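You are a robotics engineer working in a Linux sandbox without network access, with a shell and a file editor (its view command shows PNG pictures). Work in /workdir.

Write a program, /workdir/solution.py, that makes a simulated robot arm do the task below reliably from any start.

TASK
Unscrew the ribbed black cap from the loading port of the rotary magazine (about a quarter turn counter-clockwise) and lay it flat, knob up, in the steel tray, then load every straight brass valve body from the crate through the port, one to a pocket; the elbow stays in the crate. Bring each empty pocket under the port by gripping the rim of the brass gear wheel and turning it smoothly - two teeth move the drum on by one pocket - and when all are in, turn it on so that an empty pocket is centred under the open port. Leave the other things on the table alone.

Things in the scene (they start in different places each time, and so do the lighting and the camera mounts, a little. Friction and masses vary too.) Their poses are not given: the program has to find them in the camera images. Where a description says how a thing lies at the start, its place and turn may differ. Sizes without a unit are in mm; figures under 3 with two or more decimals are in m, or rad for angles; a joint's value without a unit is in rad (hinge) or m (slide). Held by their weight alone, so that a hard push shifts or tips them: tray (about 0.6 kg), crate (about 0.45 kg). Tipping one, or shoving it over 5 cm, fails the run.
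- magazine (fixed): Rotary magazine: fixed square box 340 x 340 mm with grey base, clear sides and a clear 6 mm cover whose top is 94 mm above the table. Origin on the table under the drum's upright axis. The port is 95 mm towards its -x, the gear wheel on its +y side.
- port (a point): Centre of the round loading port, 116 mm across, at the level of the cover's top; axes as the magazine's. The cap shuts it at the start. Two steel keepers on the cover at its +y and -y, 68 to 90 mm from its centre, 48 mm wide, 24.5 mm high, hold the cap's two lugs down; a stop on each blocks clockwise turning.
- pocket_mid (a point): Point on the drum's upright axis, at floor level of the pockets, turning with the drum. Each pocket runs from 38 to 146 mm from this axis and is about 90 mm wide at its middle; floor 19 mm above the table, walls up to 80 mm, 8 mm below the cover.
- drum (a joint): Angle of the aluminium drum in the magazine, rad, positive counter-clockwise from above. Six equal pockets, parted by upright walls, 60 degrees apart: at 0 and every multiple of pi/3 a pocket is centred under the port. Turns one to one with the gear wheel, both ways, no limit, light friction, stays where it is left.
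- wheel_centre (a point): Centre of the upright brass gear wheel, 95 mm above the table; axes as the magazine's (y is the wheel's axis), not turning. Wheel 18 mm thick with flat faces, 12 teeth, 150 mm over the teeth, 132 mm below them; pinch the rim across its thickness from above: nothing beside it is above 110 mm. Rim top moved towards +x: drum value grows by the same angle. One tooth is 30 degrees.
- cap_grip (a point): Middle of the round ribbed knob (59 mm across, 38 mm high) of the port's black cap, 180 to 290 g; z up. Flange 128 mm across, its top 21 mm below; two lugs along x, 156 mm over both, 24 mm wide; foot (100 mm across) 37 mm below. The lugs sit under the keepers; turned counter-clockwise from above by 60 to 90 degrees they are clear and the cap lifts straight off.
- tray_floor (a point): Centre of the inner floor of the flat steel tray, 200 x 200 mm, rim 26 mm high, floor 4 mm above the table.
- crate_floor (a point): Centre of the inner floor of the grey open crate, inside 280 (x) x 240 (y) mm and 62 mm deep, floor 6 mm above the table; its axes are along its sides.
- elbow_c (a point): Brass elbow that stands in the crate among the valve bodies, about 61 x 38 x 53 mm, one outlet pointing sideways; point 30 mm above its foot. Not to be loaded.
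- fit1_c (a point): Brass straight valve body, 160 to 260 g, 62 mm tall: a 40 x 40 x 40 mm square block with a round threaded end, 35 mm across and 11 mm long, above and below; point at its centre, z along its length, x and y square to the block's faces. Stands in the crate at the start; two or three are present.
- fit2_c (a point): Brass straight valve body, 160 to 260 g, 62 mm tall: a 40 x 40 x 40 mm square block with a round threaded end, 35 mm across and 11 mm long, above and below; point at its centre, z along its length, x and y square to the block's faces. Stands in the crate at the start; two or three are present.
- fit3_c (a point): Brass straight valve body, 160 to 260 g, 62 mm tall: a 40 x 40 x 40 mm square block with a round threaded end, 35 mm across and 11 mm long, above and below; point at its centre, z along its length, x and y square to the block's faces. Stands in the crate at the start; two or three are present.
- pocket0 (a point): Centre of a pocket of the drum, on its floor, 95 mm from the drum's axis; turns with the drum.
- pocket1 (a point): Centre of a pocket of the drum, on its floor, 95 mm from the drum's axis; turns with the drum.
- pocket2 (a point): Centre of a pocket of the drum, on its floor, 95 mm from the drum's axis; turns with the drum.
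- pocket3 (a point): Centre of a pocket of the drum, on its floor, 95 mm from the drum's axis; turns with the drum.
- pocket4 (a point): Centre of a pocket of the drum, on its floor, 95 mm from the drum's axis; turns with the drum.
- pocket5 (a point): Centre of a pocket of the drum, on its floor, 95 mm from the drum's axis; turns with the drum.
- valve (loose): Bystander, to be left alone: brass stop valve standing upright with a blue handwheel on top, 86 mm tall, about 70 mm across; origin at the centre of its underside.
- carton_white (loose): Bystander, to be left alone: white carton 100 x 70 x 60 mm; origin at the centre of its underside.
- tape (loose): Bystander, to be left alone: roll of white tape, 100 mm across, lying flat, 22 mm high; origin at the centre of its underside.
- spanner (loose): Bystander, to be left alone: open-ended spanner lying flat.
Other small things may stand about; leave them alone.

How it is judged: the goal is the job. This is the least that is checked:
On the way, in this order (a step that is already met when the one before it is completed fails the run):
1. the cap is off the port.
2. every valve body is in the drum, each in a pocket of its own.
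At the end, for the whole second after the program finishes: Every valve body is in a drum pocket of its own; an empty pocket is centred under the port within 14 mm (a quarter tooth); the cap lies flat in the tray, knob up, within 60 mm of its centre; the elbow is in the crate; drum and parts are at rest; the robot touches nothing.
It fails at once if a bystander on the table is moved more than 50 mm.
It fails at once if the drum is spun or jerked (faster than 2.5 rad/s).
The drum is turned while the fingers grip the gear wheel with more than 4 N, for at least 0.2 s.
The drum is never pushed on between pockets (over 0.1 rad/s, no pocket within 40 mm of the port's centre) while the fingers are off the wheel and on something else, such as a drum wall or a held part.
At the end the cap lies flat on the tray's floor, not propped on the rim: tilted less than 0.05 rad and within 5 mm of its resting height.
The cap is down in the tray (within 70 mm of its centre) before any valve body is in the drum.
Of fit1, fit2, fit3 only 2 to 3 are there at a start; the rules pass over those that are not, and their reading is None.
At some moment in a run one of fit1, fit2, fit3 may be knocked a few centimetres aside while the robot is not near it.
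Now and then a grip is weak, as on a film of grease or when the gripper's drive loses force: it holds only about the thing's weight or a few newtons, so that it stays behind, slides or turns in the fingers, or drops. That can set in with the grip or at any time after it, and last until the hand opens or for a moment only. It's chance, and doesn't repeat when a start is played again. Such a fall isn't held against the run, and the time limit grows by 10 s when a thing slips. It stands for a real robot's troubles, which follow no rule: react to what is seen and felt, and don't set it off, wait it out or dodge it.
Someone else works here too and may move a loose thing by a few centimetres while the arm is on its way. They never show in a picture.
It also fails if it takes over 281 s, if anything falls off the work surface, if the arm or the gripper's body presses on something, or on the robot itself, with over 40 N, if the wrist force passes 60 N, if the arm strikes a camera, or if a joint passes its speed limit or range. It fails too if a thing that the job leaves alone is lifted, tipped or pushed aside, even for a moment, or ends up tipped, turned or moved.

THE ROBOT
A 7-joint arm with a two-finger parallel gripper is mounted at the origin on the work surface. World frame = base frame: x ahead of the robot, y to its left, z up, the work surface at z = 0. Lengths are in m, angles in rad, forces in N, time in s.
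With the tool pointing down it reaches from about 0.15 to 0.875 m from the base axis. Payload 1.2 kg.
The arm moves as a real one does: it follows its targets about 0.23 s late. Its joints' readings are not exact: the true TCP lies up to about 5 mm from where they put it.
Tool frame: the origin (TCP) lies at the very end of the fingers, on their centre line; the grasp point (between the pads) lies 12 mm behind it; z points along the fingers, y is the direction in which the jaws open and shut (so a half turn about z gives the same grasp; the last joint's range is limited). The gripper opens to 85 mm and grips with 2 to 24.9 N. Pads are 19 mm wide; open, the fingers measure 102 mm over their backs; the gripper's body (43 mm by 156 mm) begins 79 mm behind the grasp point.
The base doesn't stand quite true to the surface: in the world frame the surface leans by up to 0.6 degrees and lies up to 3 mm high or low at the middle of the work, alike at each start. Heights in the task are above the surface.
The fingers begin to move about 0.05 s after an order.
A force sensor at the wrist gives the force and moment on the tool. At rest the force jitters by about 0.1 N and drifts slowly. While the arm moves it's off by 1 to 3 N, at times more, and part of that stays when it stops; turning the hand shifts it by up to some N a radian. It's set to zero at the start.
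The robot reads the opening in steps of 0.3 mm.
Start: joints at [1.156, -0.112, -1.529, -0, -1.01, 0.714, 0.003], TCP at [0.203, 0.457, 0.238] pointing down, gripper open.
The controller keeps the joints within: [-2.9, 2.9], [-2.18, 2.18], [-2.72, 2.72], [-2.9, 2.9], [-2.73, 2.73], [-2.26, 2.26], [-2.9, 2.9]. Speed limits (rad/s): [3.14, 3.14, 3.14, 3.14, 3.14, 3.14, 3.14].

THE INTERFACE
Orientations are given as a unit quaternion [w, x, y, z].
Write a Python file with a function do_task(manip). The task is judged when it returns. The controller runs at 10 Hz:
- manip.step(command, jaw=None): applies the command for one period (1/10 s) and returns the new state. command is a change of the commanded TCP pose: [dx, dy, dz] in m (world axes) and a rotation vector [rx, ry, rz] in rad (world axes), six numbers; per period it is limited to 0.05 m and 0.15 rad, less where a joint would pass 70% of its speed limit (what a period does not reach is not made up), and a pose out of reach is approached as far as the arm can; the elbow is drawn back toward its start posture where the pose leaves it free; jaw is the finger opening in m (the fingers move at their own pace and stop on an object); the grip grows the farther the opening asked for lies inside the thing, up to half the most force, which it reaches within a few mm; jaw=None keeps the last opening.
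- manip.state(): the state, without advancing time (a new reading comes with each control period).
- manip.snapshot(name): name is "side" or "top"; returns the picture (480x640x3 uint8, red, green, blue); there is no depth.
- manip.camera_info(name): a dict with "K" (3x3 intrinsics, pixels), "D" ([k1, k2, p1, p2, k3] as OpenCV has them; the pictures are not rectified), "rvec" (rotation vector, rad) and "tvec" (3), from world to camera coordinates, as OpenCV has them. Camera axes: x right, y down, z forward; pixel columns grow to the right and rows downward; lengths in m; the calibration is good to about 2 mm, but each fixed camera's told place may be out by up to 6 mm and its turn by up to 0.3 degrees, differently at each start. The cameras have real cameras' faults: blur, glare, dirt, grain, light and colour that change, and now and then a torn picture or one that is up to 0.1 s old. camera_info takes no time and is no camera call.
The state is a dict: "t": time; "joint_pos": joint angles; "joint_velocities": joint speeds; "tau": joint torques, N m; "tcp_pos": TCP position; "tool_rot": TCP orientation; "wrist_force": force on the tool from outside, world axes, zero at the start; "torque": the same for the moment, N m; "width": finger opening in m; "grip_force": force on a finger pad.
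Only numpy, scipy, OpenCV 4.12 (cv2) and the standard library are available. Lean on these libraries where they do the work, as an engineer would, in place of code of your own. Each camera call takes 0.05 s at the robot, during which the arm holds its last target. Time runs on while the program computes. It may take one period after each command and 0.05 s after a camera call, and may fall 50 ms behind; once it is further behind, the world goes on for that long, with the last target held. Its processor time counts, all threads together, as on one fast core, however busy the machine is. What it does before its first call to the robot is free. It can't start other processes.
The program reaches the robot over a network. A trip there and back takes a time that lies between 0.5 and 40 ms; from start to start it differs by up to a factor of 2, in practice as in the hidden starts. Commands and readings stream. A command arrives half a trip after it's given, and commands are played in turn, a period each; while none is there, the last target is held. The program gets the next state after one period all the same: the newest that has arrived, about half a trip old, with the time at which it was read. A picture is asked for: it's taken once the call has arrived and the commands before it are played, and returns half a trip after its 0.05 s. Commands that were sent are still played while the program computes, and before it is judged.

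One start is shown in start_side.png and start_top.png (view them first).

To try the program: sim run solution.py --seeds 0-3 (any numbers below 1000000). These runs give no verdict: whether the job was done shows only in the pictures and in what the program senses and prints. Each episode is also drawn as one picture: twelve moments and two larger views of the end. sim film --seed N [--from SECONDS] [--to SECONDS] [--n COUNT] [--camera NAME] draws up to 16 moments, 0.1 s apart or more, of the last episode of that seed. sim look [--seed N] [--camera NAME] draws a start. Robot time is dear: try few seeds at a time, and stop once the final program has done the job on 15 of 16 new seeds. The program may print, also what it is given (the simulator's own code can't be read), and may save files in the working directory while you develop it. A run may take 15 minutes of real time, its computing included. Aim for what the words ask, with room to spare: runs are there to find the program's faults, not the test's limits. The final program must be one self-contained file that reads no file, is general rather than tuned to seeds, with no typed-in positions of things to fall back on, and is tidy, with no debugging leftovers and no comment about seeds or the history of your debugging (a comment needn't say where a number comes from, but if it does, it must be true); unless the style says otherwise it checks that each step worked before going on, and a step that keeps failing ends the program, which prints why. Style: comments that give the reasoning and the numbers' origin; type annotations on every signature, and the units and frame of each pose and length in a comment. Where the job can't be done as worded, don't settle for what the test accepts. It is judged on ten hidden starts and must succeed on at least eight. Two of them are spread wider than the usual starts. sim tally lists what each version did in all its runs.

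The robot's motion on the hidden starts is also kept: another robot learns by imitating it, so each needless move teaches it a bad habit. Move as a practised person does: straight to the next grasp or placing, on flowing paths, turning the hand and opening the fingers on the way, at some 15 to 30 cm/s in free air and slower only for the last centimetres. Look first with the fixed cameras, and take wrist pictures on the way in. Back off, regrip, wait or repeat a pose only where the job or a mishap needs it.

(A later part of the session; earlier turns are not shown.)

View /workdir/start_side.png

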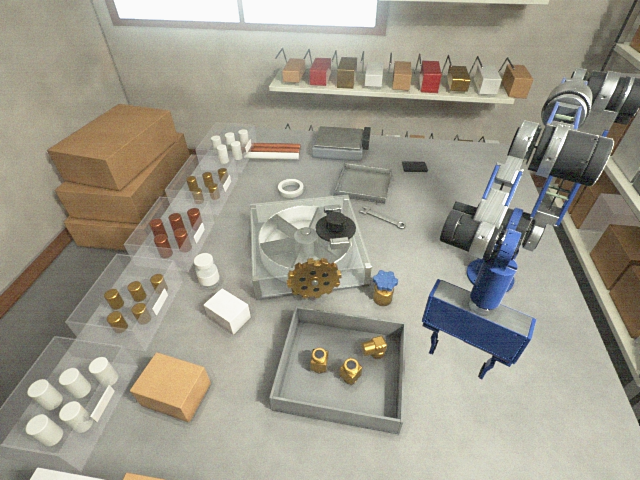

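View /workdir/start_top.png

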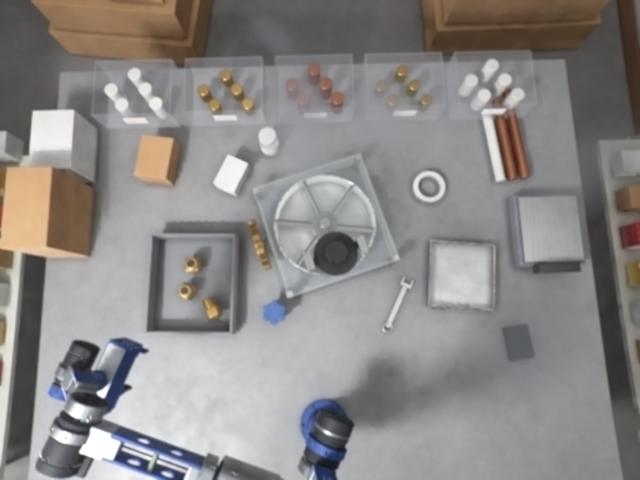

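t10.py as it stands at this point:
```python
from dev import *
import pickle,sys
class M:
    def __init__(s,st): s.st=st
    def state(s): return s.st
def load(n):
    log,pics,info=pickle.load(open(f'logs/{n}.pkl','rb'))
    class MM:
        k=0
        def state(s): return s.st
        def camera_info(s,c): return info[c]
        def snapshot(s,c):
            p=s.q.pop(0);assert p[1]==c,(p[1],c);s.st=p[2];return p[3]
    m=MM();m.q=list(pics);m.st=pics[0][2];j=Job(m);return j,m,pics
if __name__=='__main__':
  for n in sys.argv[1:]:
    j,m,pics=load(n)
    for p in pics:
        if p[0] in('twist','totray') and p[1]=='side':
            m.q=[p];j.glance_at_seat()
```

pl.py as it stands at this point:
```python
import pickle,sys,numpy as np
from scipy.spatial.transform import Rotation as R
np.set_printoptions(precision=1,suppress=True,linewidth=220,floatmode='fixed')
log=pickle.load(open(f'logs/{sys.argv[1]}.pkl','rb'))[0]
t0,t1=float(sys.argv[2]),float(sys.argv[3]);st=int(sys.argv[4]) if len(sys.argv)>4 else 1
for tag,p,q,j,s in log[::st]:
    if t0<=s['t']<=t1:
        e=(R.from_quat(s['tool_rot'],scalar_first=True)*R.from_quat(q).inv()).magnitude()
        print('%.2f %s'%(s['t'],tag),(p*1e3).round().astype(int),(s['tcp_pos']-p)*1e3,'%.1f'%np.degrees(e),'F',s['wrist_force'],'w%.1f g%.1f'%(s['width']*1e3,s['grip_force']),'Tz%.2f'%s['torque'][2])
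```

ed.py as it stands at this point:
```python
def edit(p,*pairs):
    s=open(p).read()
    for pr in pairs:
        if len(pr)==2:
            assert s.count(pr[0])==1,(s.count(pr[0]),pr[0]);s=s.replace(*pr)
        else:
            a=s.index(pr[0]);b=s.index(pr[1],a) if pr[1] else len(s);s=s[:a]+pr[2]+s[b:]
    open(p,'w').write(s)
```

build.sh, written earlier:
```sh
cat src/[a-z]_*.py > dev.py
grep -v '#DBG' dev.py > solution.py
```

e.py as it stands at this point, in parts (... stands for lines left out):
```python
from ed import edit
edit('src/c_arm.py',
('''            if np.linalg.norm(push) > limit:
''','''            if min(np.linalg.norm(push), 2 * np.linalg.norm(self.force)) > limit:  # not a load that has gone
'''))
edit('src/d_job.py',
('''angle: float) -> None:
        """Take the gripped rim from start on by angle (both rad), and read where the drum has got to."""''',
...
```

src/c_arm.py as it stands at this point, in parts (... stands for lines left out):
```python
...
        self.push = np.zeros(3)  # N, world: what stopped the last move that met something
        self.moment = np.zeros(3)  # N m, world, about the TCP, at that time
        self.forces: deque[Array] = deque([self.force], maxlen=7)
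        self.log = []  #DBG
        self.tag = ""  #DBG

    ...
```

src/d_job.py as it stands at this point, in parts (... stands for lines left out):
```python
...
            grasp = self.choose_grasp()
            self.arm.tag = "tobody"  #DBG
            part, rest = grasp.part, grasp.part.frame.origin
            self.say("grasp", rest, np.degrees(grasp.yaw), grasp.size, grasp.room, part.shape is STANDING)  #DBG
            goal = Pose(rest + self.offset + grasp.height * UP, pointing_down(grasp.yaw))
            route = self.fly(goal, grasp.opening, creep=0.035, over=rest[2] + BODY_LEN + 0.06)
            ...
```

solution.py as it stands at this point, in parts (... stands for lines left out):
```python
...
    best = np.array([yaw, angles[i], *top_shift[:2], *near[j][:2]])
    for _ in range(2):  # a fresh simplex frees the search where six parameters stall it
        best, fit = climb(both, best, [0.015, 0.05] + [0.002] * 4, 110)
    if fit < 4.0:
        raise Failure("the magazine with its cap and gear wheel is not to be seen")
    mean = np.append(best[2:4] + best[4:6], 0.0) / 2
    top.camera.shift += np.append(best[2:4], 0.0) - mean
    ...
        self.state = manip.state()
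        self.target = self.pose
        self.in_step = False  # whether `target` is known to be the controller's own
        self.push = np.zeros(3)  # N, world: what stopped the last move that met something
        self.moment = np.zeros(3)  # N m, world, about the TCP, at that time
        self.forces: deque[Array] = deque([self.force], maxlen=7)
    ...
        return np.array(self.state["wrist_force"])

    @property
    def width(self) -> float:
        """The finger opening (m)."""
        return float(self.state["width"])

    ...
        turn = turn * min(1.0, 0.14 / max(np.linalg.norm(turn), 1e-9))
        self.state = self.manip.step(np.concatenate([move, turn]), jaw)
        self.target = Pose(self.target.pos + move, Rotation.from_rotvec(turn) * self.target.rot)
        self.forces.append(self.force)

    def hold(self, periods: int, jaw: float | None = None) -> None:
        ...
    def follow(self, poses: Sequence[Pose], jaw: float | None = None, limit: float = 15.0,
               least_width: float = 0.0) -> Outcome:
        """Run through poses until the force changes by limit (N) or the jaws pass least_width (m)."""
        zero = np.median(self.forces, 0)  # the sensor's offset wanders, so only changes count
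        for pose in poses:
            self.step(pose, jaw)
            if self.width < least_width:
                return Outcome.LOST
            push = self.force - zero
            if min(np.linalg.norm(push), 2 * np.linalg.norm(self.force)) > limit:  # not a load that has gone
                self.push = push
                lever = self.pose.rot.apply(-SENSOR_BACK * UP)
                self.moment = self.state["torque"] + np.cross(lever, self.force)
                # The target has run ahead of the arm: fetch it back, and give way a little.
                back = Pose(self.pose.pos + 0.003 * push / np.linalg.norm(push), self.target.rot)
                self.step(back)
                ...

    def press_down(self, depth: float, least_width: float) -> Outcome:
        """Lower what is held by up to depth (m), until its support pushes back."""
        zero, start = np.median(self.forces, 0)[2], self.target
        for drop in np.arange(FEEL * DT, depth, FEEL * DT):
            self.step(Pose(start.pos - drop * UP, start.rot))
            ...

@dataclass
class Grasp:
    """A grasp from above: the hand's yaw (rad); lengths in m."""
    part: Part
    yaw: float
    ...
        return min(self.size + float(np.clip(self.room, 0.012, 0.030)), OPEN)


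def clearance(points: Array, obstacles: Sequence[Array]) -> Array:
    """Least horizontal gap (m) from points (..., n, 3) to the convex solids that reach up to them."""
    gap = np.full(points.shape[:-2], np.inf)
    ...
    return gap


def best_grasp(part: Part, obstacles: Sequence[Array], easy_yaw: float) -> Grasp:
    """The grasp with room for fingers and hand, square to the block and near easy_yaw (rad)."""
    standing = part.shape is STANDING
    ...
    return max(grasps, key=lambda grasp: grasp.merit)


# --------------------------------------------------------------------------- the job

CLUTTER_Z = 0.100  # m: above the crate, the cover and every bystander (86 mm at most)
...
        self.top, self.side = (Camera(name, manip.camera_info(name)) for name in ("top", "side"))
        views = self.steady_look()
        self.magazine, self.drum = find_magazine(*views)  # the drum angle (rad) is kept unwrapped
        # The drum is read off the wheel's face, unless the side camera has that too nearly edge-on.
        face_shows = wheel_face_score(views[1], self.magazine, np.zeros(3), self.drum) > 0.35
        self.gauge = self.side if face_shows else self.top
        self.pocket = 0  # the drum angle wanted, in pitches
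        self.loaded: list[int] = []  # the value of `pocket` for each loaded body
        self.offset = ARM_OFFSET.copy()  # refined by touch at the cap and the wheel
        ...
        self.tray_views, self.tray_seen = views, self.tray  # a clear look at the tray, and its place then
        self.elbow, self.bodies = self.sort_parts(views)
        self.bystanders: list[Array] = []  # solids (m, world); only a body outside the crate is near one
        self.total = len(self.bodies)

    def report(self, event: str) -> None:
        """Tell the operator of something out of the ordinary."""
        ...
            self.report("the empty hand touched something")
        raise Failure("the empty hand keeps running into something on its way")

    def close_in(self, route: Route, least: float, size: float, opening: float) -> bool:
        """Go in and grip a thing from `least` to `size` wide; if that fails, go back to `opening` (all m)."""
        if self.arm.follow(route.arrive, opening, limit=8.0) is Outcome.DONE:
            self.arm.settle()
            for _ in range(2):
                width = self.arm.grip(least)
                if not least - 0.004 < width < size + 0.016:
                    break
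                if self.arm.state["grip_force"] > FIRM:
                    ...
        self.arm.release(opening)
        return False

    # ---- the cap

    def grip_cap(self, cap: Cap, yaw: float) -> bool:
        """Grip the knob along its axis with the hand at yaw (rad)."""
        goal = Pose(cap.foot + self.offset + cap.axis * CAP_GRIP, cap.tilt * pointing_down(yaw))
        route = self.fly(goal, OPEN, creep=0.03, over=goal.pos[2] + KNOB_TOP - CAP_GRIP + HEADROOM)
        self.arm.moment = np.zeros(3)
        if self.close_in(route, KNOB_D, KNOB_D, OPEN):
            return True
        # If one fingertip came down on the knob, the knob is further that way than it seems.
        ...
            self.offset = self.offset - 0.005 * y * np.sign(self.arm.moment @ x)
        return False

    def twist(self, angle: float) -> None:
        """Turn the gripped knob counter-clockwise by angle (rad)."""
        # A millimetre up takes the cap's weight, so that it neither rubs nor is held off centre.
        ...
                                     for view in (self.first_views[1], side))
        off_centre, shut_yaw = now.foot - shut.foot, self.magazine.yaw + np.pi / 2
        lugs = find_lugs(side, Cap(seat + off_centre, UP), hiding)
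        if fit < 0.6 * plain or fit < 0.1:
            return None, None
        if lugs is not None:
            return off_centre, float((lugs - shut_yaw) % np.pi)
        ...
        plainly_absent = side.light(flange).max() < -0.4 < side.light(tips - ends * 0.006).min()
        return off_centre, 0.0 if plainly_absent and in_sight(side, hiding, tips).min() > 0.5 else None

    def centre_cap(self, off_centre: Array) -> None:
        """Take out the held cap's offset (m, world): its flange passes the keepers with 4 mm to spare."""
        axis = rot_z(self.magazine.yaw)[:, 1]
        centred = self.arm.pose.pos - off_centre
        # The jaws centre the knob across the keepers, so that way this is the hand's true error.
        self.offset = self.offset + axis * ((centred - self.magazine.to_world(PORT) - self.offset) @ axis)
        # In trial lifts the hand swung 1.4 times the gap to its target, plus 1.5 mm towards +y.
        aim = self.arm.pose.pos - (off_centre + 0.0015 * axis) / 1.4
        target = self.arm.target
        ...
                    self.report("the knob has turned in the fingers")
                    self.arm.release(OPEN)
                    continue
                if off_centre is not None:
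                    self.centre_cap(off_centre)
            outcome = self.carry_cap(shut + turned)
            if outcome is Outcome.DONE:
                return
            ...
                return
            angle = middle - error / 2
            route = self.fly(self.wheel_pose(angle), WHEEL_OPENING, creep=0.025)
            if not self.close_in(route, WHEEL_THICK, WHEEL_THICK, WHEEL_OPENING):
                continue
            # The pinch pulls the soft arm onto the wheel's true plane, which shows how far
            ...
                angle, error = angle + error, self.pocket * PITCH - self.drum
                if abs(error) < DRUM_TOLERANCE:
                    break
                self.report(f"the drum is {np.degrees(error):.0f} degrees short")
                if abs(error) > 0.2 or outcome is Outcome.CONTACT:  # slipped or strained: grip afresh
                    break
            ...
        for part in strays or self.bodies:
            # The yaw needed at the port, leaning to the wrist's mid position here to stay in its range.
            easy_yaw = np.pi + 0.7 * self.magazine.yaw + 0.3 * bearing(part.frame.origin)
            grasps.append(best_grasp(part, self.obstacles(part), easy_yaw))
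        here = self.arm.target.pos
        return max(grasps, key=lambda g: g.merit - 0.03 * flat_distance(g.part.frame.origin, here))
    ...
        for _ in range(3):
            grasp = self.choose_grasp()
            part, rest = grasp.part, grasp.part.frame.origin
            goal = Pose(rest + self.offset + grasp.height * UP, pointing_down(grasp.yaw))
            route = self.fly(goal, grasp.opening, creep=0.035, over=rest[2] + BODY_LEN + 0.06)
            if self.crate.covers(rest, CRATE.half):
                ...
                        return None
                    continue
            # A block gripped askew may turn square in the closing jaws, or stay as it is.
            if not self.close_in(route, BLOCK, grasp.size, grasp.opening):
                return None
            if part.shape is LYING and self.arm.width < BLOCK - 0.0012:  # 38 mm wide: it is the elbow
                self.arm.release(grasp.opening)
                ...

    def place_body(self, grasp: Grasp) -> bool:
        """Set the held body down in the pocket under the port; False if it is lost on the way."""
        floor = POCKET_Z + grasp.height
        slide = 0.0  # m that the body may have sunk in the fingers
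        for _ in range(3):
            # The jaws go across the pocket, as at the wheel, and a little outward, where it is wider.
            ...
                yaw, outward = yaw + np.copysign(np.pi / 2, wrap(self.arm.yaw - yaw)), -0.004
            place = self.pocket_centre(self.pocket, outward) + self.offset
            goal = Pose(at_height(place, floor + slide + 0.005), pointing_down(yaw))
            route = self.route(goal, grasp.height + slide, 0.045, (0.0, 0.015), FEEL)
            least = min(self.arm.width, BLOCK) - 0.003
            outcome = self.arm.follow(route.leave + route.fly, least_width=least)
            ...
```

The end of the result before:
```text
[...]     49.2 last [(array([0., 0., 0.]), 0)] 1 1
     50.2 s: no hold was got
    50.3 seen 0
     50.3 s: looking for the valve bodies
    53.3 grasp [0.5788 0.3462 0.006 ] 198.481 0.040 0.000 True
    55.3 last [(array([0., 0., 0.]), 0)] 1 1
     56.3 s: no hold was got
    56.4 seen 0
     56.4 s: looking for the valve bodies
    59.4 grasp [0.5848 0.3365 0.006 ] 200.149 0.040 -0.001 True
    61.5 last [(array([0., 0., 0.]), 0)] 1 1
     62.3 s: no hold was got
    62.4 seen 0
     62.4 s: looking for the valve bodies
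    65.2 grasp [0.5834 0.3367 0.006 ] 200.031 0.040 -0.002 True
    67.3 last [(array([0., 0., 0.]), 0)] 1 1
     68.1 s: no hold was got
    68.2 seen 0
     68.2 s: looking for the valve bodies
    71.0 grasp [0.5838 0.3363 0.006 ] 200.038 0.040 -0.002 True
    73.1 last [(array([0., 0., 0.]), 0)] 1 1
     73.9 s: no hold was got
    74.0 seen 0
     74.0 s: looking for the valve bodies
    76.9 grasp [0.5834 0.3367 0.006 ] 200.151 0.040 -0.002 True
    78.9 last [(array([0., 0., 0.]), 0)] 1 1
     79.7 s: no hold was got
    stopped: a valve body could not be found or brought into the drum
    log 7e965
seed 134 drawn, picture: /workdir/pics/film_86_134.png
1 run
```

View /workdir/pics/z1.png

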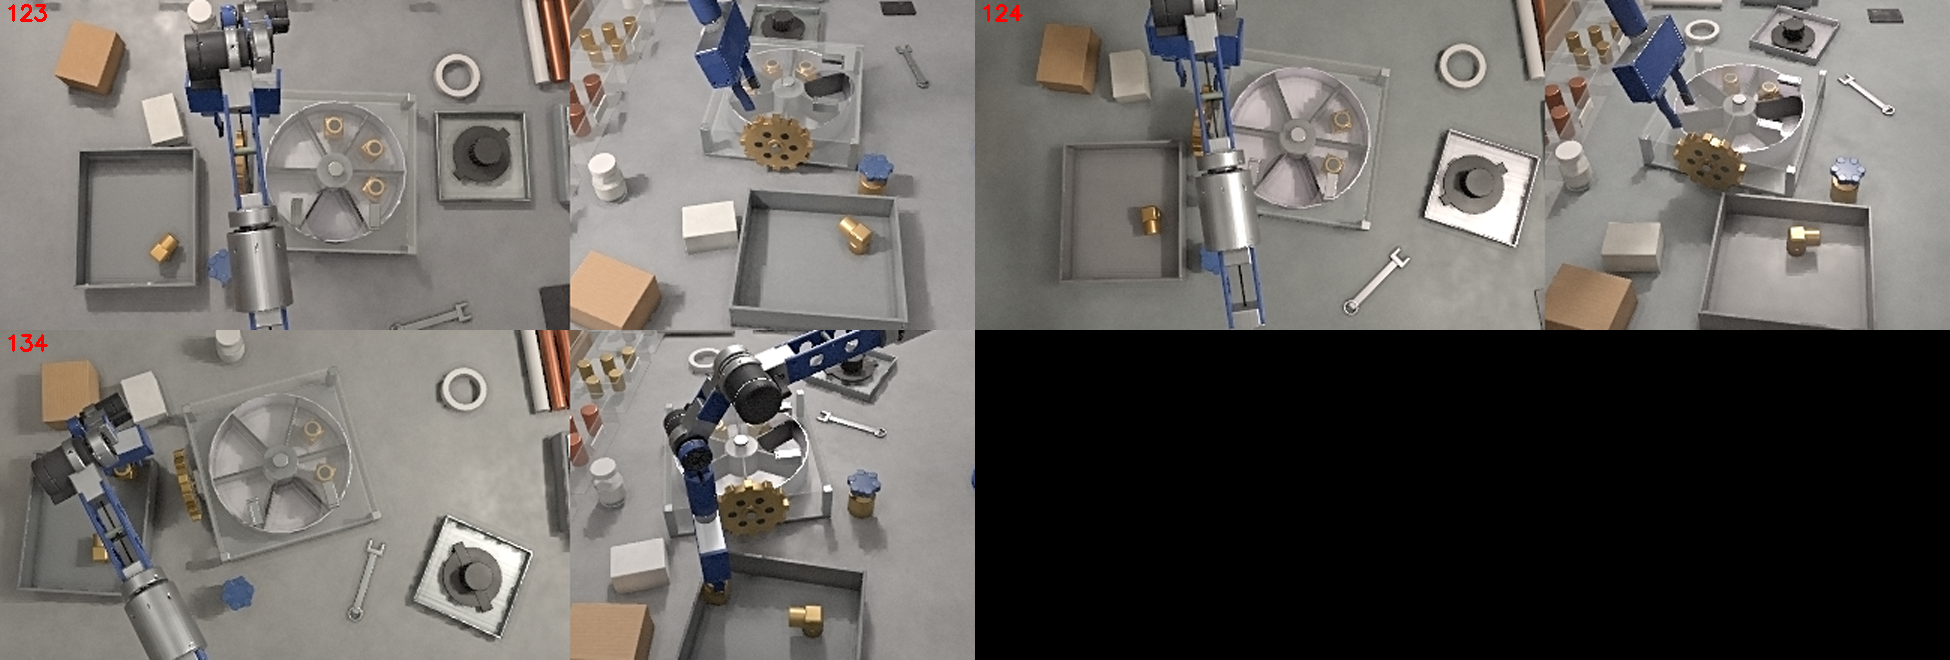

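```bash
cd /workdir && cat > t19.py <<'E'
from t10 import *
Job.say=lambda s,*a:None
j,m,pics=load('7e965');ims=[];print(j.crate,[b.frame for b in j.bodies])
for t in(52.8,59,76.5):
    m.q=[p for p in pics if p[0]=='aside' and abs(p[2]['t']-t)<1][:6];ps=list(m.q);v=j.steady_look()
    c=refine_box(v,j.crate,CRATE);print(c);j.crate=c[0]
    j.bodies=j.bodies_in_crate(v);b=j.bodies[0];print(j.crate.to_local(b.frame.origin),b.frame.yaw-j.crate.yaw,b.votes)
    for cam,p in((j.top,ps[0]),(j.side,ps[3])):
        u=cam.pixels(b.frame.origin+.03*UP).round();im=cv2.resize(cv2.getRectSubPix(p[3],(75,75),tuple(u)),None,fx=8,fy=8,interpolation=cv2.INTER_CUBIC)
        def dr(P,col): cv2.polylines(im,[cv2.convexHull(((cam.pixels(P)-u+37.5)*8).astype(np.int32))],True,col,1)
        for s in b.solids(): dr(s,(255,0,0))
        dr(j.crate.to_world(cuboid([*-CRATE.half,.068],[*CRATE.half,.068])),(0,255,0));ims.append(im)
cv2.imwrite('pics/z1.png',np.vstack([np.hstack(ims[0::2]),np.hstack(ims[1::2])])[...,::-1])
E
python3 t19.py; python3 pl.py 7e965 49.3 50.3 1;python3 pl.py 7e965 61.6 62.4 1
```

View /workdir/pics/z1.png

```text
Frame(origin=array([0.46721041, 0.41165994, 0.        ]), yaw=np.float64(-0.07079632679489528)) [Frame(origin=array([0.49358216, 0.44776846, 0.006     ]), yaw=-0.09927255212714112), Frame(origin=array([0.53386706, 0.35952352, 0.006     ]), yaw=0.3623911421048955), Frame(origin=array([0.38254374, 0.47165994, 0.006     ]), yaw=0.8653981633974482)]
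(Frame(origin=array([0.46421792, 0.41187215, 0.        ]), yaw=np.float64(-0.07079632679489528)), 0.7713295817375183)
[ 0.11894991 -0.05738944  0.006     ] 0.39334335257395947 92.5379524230957
(Frame(origin=array([0.46421792, 0.41187215, 0.        ]), yaw=np.float64(-0.07079632679489528)), 0.7963504791259766)
[ 0.12557872 -0.06666015  0.006     ] 0.42247045464173366 63.348347187042236
(Frame(origin=array([0.46421792, 0.41187215, 0.        ]), yaw=np.float64(-0.07079632679489528)), 0.7714411020278931)
[ 0.12424196 -0.06650802  0.006     ] 0.4224991807844287 64.93134415149689
49.33 tobody [575 343 106] [-2.0 -1.8 42.8] 1.8 F [-0.6  0.0 -0.2] w51.9 g0.0 Tz-0.00
49.42 tobody [575 343  84] [-1.5  2.8 47.7] 0.8 F [-0.1  0.1  0.2] w51.9 g0.0 Tz0.01
49.52 tobody [575 343  69] [-1.8  4.6 45.1] 0.4 F [-0.4 -0.1  0.9] w51.9 g0.0 Tz-0.00
49.62 tobody [575 343  61] [-0.6  4.8 34.2] 0.2 F [-0.3  0.3  0.2] w51.9 g0.0 Tz0.00
49.73 tobody [575 343  55] [-0.7  3.2 23.7] 0.1 F [-0.7 -0.0 -0.8] w51.9 g0.0 Tz0.01
49.83 tobody [575 343  49] [-0.6  1.3 17.8] 0.1 F [-0.3 -0.0  0.0] w51.9 g0.0 Tz0.00
49.92 tobody [575 343  43] [ 0.5 -0.5 15.1] 0.2 F [-0.2  0.1  0.1] w51.9 g0.0 Tz0.01
50.02 tobody [575 343  37] [ 1.7 -0.0 17.6] 0.3 F [-2.2  0.0 12.2] w51.9 g6.6 Tz0.04
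50.12 tobody [576 343  58] [ 1.6  6.1 -4.0] 1.0 F [-1.0  2.4  9.7] w51.9 g4.5 Tz0.04
50.23 tobody [576 343  58] [ 1.1  5.4 -4.1] 0.9 F [-1.9  1.1 11.1] w51.9 g5.9 Tz0.01
61.67 tobody [581 334  85] [ 0.6 -4.0 42.5] 0.4 F [0.6 0.1 0.6] w51.9 g0.0 Tz-0.01
61.77 tobody [581 334  69] [ 2.0 -2.2 40.4] 0.3 F [0.4 0.1 0.4] w51.9 g0.0 Tz0.00
61.87 tobody [581 334  61] [ 1.4 -1.3 30.3] 0.2 F [-0.3 -0.1 -0.1] w51.9 g0.0 Tz0.01
61.97 tobody [581 334  55] [ 0.7 -0.7 21.3] 0.1 F [-0.1  0.3  0.1] w51.9 g0.0 Tz0.00
62.07 tobody [581 334  49] [ 0.3 -0.2 17.1] 0.1 F [-0.7  0.4 15.0] w51.9 g9.6 Tz0.01
62.17 tobody [582 334  69] [ 0.5  0.2 -3.3] 0.5 F [-3.7 -1.6 15.6] w51.9 g7.6 Tz-0.12
62.27 tobody [582 334  69] [ 0.4  0.2 -3.3] 0.5 F [-3.0 -2.1 13.3] w51.9 g6.6 Tz-0.10
62.37 tobody [582 334  69] [ 0.3  0.1 -3.0] 0.4 F [-1.7 -0.7  9.1] w51.9 g4.6 Tz-0.05
```

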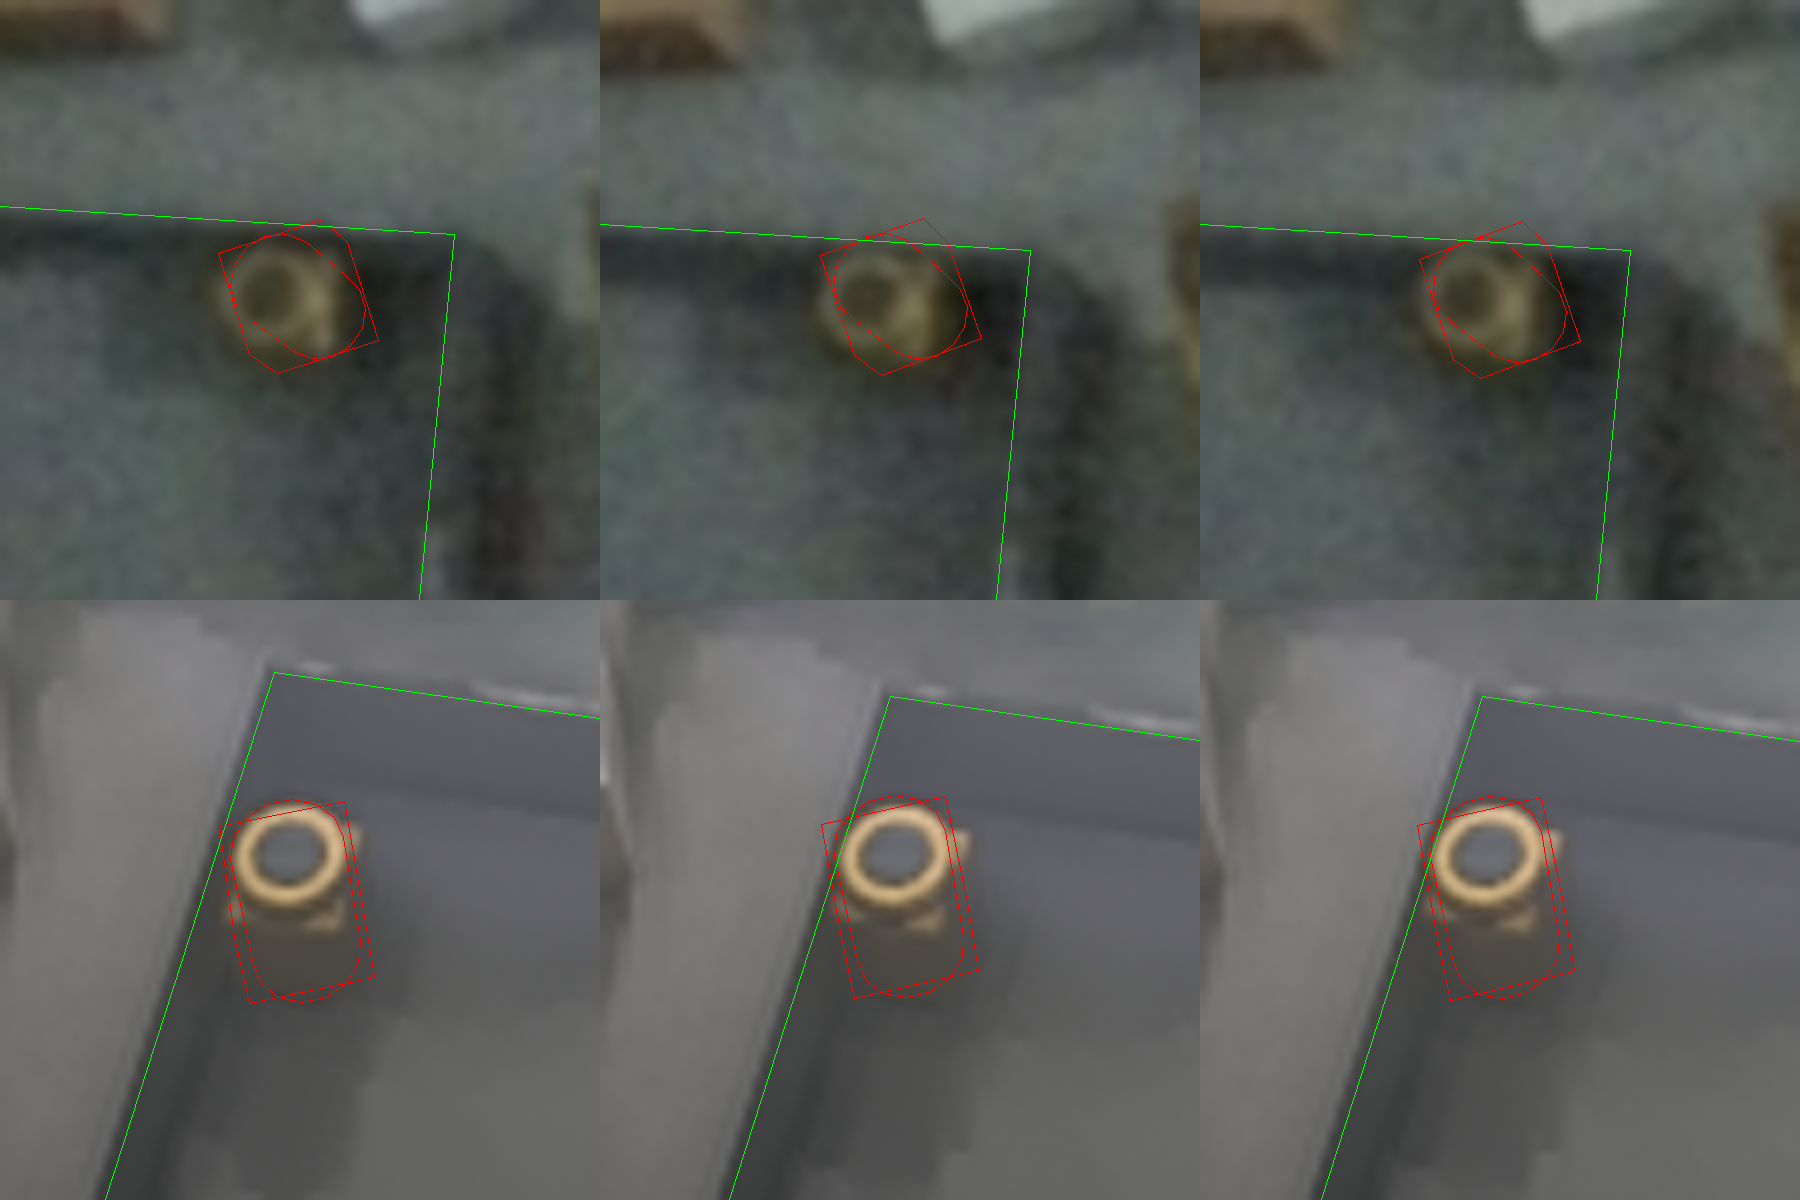

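```bash
cd /workdir && cat > e.py <<'E'
from ed import edit
edit('src/c_arm.py',
('''        self.push = np.zeros(3)  # N''','''        self.log = []''','''        self.push = np.zeros(3)  # N, world: what stopped the last move, if anything did
        self.moment = np.zeros(3)  # N m, world, about the TCP, that came with it
        self.loads: deque[Array] = deque([self.load], maxlen=7)
'''),
('''    @property
    def width(self)''','''    @property
    def load(self) -> Array:
        """Two rows: the force (N, world) and its moment about the TCP (N m, world), as read."""
        lever = self.pose.rot.apply(-SENSOR_BACK * UP)
        return np.array([self.force, self.state["torque"] + np.cross(lever, self.force)])

    @property
    def width(self)'''),
('self.forces.append(self.force)','self.loads.append(self.load)'),
('''        zero = np.median(self.forces, 0)  # the sensor's offset wanders, so only changes count
''','''        zero = np.median(self.loads, 0)  # the sensor's offset wanders, so only changes count
        self.push, self.moment = np.zeros((2, 3))
'''),
('            push = self.force - zero\n','            push, moment = self.loads[-1] - zero\n'),
('''                self.push = push
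''','''                # The target has run''','''                self.push, self.moment = push, moment
'''),
('np.median(self.forces, 0)[2]','np.median(self.loads, 0)[0, 2]'))
edit('src/d_job.py',
('''    """A grasp from above: the hand's yaw''','''def clearance(''','''    """A grasp from above; lengths in m."""
    part: Part
    hand: Frame  # the TCP's place (world) and the hand's yaw
    size: float  # of the part between the pads
    opening: float  # on the way in
    merit: float


'''),
('''def best_grasp(''','''# --------------------------------------------------------------------------- the job''','''def best_grasp(part: Part, obstacles: Sequence[Array], easy_yaw: float, failed: Sequence[Frame]) -> Grasp:
    """The grasp with room for fingers and hand, square to the block and near easy_yaw (rad).

    failed holds the hand's frames (world) in grasps that got no hold, which are not repeated.
    """
    # Standing, the pads take the block just above the centre of mass, so that it hangs straight.
    centre = part.frame.origin + (0.022 if part.shape is STANDING else 0.010) * UP
    # Beside a wall the hand may keep 6 mm off centre: the block is 21 mm wider than the pads.
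    openings, asides = np.array(list(product((0.054, 0.063, 0.072, OPEN), (0.0, -0.006, 0.006)))).T
    fingers = np.array([[[aside + x, side * (opening / 2 + y), 0.0] for x, y, side
                         in product((-0.0095, 0.0, 0.0095), (0.0, 0.010), (-1, 1))]
                        for opening, aside in zip(openings, asides)])  # m, in the hand's frame at centre
    body = rectangle((0.024, 0.085), FINGER_LEN)[0].reshape(-1, 3) + asides[:, None, None] * [1, 0, 0]
    turns = wrap(part.frame.yaw + np.arange(0.0, np.pi, np.pi / 12) - easy_yaw, np.pi)
    frames = [Frame(centre, easy_yaw + turn) for turn in turns]
    sizes = np.array([[np.ptp(frame.to_local(np.vstack(part.solids()))[:, 1])] for frame in frames])
    gaps = np.minimum(*(clearance(np.array([frame.to_world(points) for frame in frames]), obstacles)
                        for points in (fingers, body)))
    gaps = np.minimum(gaps, (openings - np.maximum(sizes, 0.048)) / 2)  # its yaw may be 15 degrees out
    # Gaps count up to 12 mm, and most within the arm's error. Being square to the block
    # counts only as far as the pictures show how the block stands.
    askew = np.where(sizes > BLOCK + 0.001, 0.005 + (sizes - BLOCK) / 4, 0.0) * min(part.votes / 250, 1.0)
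    repeats = [[sum(flat_distance(old.origin, centre) < 0.025 and abs(wrap(old.yaw - frame.yaw, np.pi)) < 0.2
                    for old in failed)] for frame in frames]
    merits = (np.minimum(gaps, 0.012) + 2 * np.minimum(gaps, 0.007) - np.maximum(askew, 0.0)
              - 0.02 * np.array(repeats) - 0.005 * np.abs(turns)[:, None] - np.abs(asides) / 2 - openings / 50)
    i, j = np.unravel_index(merits.argmax(), merits.shape)
    best_grasp.gap = gaps[i, j], asides[j]  #DBG
    hand = Frame(frames[i].to_world([asides[j], 0.0, 0.0]), float(frames[i].yaw))
    return Grasp(part, hand, float(sizes[i, 0]), float(openings[j]), float(merits[i, j]))


'''),
('best_grasp(part, self.obstacles(part), easy_yaw)','best_grasp(part, self.obstacles(part), easy_yaw, self.failed)'),
('''        self.total = len(self.bodies)
''','''        self.failed: list[Frame] = []  # the hand (world) in grasps of a body that got no hold
        self.total = len(self.bodies)
'''),
('np.degrees(grasp.yaw), grasp.size, grasp.room,','np.degrees(grasp.hand.yaw), grasp.size, grasp.opening, grasp.merit,'),
('Pose(rest + self.offset + grasp.height * UP, pointing_down(grasp.yaw))','Pose(grasp.hand.origin + self.offset, pointing_down(grasp.hand.yaw))'),
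('''            if not self.close_in(route, BLOCK, grasp.size, grasp.opening):
''','''            if not self.close_in(route, BLOCK, max(grasp.size, BLOCK * np.sqrt(2)), grasp.opening):
                self.failed.append(grasp.hand)
'''),
('< width < size + 0.016','< width < most + 0.008'),
('least: float, size: float, opening: float) -> bool:','least: float, most: float, opening: float) -> bool:'),
('from `least` to `size` wide','from `least` to `most` wide'),
('''        floor = POCKET_Z + grasp.height
''','''        hang = grasp.hand.origin[2] - grasp.part.frame.origin[2]  # m from the TCP down to its foot
        floor = POCKET_Z + hang
'''),
('self.route(goal, grasp.height + slide','self.route(goal, hang + slide'),
('''        self.arm.moment = np.zeros(3)
        if self.close_in(route, KNOB_D''','''    def twist(''','''        return self.pinch(route, KNOB_D, OPEN)

'''),
('''    # ---- the cap
''','''    def pinch(self, route: Route, size: float, opening: float) -> bool:
        """As close_in, for a thing `size` (m) wide that stands free, so that a miss tells where it is."""
        if self.close_in(route, size, size, opening):
            return True
        # If one fingertip came down on it, it is further that way than it seems.
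        x, y, _ = self.arm.target.rot.as_matrix().T
        if abs(self.arm.moment @ x) > 0.15:
            self.offset = self.offset - 0.007 * y * np.sign(self.arm.moment @ x)
        return False

    # ---- the cap
'''),
('self.close_in(route, WHEEL_THICK, WHEEL_THICK, WHEEL_OPENING)','self.pinch(route, WHEEL_THICK, WHEEL_OPENING)'),
('''        if fit < 0.6 * plain or fit < 0.1:
''','''        if fit < max(0.6 * plain, 0.1) or np.linalg.norm(off_centre) > 0.009:  # its foot has 8 mm of play
'''),
('''                if off_centre is not None:
                    self.centre_cap(off_centre)
''','''                self.centre_cap(off_centre)
'''),
('''off_centre: Array) -> None:
        """Take out''','''        # In trial lifts''','''off_centre: Array | None) -> None:
        """Take out the held cap's offset (m, world), if seen: the flange passes the keepers by 4 mm."""
        axis = rot_z(self.magazine.yaw)[:, 1]
        if off_centre is None:
            off_centre = np.zeros(3)
        else:  # the jaws centre the knob across the keepers, so that way this is the hand's true error
            error = self.arm.pose.pos - off_centre - self.magazine.to_world(PORT)
            self.offset = self.offset + axis * ((error - self.offset) @ axis)
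        self.say("centre", self.offset)  #DBG
'''),
('''        # The drum is read off the wheel's face, unless the side camera has that too nearly edge-on.
''','''        # The drum is read off the wheel's face, unless glare or a slant hides its holes.
'''),
('''        self.pocket = 0  #''','''        if not face_shows:
            self.drum = read_drum(views[0], self.magazine, 0.0) or self.drum
        self.pocket = 0  #'''),
('{np.degrees(error):.0f} degrees short','{abs(np.degrees(error)):.0f} degrees off the mark'))
edit('src/b_vision.py',('    if fit < 4.0:\n','    if fit < 3.0:  # trial pictures gave 4 to 8\n'))
E
python3 e.py; sh build.sh; awk 'length>110' solution.py; grep -n "forces\|\.room\|grasp\.yaw" src/*.py
sed -i 's/gr.room\*1e3/gr.merit*1e3/; s/room%.0f/merit%.0f/; s/+'"' np%d'"'/+" sz%.0f op%.0f"%(gr.size*1e3,gr.opening*1e3)+'"' np%d'"'/' t12.py
python3 t12.py | awk '{print $1,$(NF-3),$(NF-2),$(NF-1),$NF}' | paste - - - -
cat > t19.py <<'E'
from t10 import *
import time
Job.say=lambda s,*a:None
j,m,pics=load('7e965');print(j.drum)
for t in(52.8,59,76.5):
    m.q=[p for p in pics if p[0]=='aside' and abs(p[2]['t']-t)<1][:6];v=j.steady_look()
    j.crate=refine_box(v,j.crate,CRATE)[0];j.bodies=j.bodies_in_crate(v);j.failed=[]
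    for k in range(3):
        t0=time.time();g=j.choose_grasp();print(t,'rel wall %.0f'%np.degrees(wrap(g.hand.yaw-j.crate.yaw,np.pi)),g.size,g.opening,best_grasp.gap,g.merit,time.time()-t0);j.failed.append(g.hand)
log=pickle.load(open('logs/0c66e.pkl','rb'))[0]
def ld(s):
    R=Rotation.from_quat(s['tool_rot'],scalar_first=True);return np.array([s['wrist_force'],s['torque']+np.cross(R.apply(-SENSOR_BACK*UP),s['wrist_force'])]),R
for i,l in enumerate(log):
    if 7<l[4]['t']<26.5:
        a,R=ld(l[4]);z=np.median([ld(x[4])[0] for x in log[i-12:i-5]],0);p,mo=a-z;x,y,_=R.as_matrix().T
        if np.linalg.norm(p)>8 and l[0]!='twist': print('%.1f'%l[4]['t'],l[0],p.round(1),'Mx %.2f'%(mo@x),'nudge',(-y*np.sign(mo@x)).round(1))
E
python3 t19.py
```

```text
              - 0.02 * np.array(repeats) - 0.005 * np.abs(turns)[:, None] - np.abs(asides) / 2 - openings / 50)
src/c_arm.py:11:SENSOR_BACK = 0.22  # m from the TCP to the force sensor, measured from moments and side forces
g_0 merit24 sz40 op72 np4	g_1 merit24 sz40 op72 np4	g_10 merit24 sz40 op72 np3	g_11 merit22 sz40 op72 np4
g_12 merit24 sz40 op72 np3	g_13 merit22 sz40 op72 np4	g_14 merit24 sz40 op72 np4	g_15 merit22 sz40 op72 np3
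g_2 merit22 sz40 op72 np4	g_3 merit24 sz40 op72 np3	g_4 merit24 sz40 op72 np3	g_5 merit22 sz40 op72 np3
g_6 merit22 sz40 op72 np3	g_7 merit23 sz40 op72 np4	g_8 merit21 sz40 op72 np3	g_9 merit24 sz40 op72 np3
h_008c45 merit21 sz40 op72 np3	h_0ea15a merit22 sz40 op72 np4	h_2e32cb merit24 sz40 op72 np3	h_2ff25c merit23 sz40 op72 np4
h_370d0d merit24 sz40 op72 np3	h_3de55d merit24 sz40 op72 np4	h_40af11 merit23 sz40 op72 np4	h_4711d5 merit21 sz40 op72 np4
h_50d7fa merit22 sz40 op72 np3	h_568a51 merit22 sz40 op72 np3	h_56c7af merit23 sz40 op72 np4	h_5b36d1 merit22 sz40 op72 np3
h_5b72d8 merit23 sz40 op72 np4	h_5ba68b merit24 sz40 op72 np3	h_641020 merit22 sz40 op72 np3	h_6717f8 merit22 sz40 op72 np3
h_692b8b merit24 sz40 op72 np4	h_721163 merit23 sz40 op72 np3	h_799dda merit24 sz40 op72 np4	h_7a250f merit24 sz40 op72 np4
h_7b5504 merit24 sz40 op72 np3	h_8590ac merit22 sz40 op72 np4	h_866b66 merit24 sz40 op72 np3	h_8ab01d merit23 sz40 op72 np3
h_963067 merit22 sz40 op72 np3	h_9fdb16 merit25 sz40 op72 np3	h_a7e2f2 merit24 sz40 op72 np4	h_b04e0b merit21 sz40 op72 np3
h_b95298 merit24 sz40 op72 np4	h_c6a6ae merit24 sz40 op72 np3	h_c94824 merit24 sz40 op72 np4	h_d33b72 merit24 sz40 op72 np3
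h_e875ce merit23 sz40 op72 np3	h_edf0f1 merit23 sz40 op72 np4	h_f1ad3c merit21 sz40 op72 np3	h_f6040e merit21 sz40 op72 np3
h_f986c4 merit24 sz40 op72 np4	h_f9b82f merit24 sz40 op72 np3	h_fc8e22 merit23 sz40 op72 np3	h_feb81b merit24 sz40 op72 np3
0.35115828731355647
52.8 rel wall 8 0.048989794855663585 0.072 (np.float64(0.011505102572168205), np.float64(0.006)) 0.016951152284579902 0.013573884963989258
52.8 rel wall 83 0.05464101615137757 0.085 (np.float64(0.01485595502299819), np.float64(0.0)) 0.015980700630997 0.013518571853637695
52.8 rel wall -82 0.04898979485566359 0.085 (np.float64(0.014836670593360468), np.float64(0.0)) 0.015194656139396422 0.012910842895507812
59 rel wall 69 0.05656854249492386 0.085 (np.float64(0.014215728752538074), np.float64(0.0)) 0.018007775774527553 0.013891220092773438
59 rel wall 54 0.05464101615137759 0.085 (np.float64(0.00949511537044101), np.float64(0.0)) 0.016933993691987448 0.014330863952636719
59 rel wall 84 0.05464101615137762 0.085 (np.float64(0.015179491924311193), np.float64(0.0)) 0.016820884443554944 0.014174699783325195
76.5 rel wall 69 0.05656854249492387 0.085 (np.float64(0.014215728752538067), np.float64(0.0)) 0.017951688508325733 0.012330293655395508
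76.5 rel wall 84 0.05464101615137762 0.085 (np.float64(0.015179491924311193), np.float64(0.0)) 0.016767848445703865 0.012458086013793945
76.5 rel wall -66 0.040000000000000056 0.085 (np.float64(0.014109413857357533), np.float64(0.0)) 0.016492894422856008 0.012769699096679688
8.0 totray [-0.8 -5.5 -6. ] Mx -0.55 nudge [ 0.2  1.  -0. ]
8.1 totray [ 0.6 -6.9 -8.6] Mx -0.40 nudge [ 0.2  1.  -0. ]
8.2 totray [ 0.6 -6.8 -7.3] Mx -0.41 nudge [ 0.2  1.  -0. ]
8.9 totray [ 0.4  3.  -7.7] Mx 0.31 nudge [-0.2 -1.   0. ]
9.0 totray [  1.8   5.  -13.2] Mx 0.53 nudge [-0.2 -1.   0. ]
9.1 totray [ 1.3  5.5 -9.9] Mx 0.61 nudge [-0.1 -1.  -0. ]
13.0 totray [-1.9  0.7  9.8] Mx -0.44 nudge [0.8 0.6 0. ]
13.1 totray [-1.2  1.7  9.4] Mx -0.44 nudge [0.8 0.6 0. ]
19.0 tocap [-2.   4.5 18.2] Mx 1.03 nudge [-0.7 -0.7  0. ]
19.1 tocap [-3.9  4.2 22.2] Mx 1.08 nudge [-0.7 -0.7  0. ]
19.2 tocap [-1.2  1.6 10.2] Mx 0.49 nudge [-0.7 -0.8  0. ]
24.9 towheel [-7.6  0.9 17.2] Mx 0.49 nudge [-0.2 -1.  -0. ]
25.0 towheel [-8.6 -0.5 19.7] Mx 0.64 nudge [-0.2 -1.  -0. ]
25.1 towheel [-2.5 -0.4 11.4] Mx 0.32 nudge [-0.2 -1.   0. ]
25.5 towheel [-2.1 -0.9  7.7] Mx 0.16 nudge [-0.2 -1.   0. ]
25.6 towheel [-7.4 -1.2 16.7] Mx 0.42 nudge [-0.2 -1.  -0. ]
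25.7 towheel [-7.8 -1.  20.3] Mx 0.48 nudge [-0.2 -1.  -0. ]
26.2 towheel [ 1.9  0.4 -7.9] Mx -0.13 nudge [ 0.2  1.  -0. ]
```

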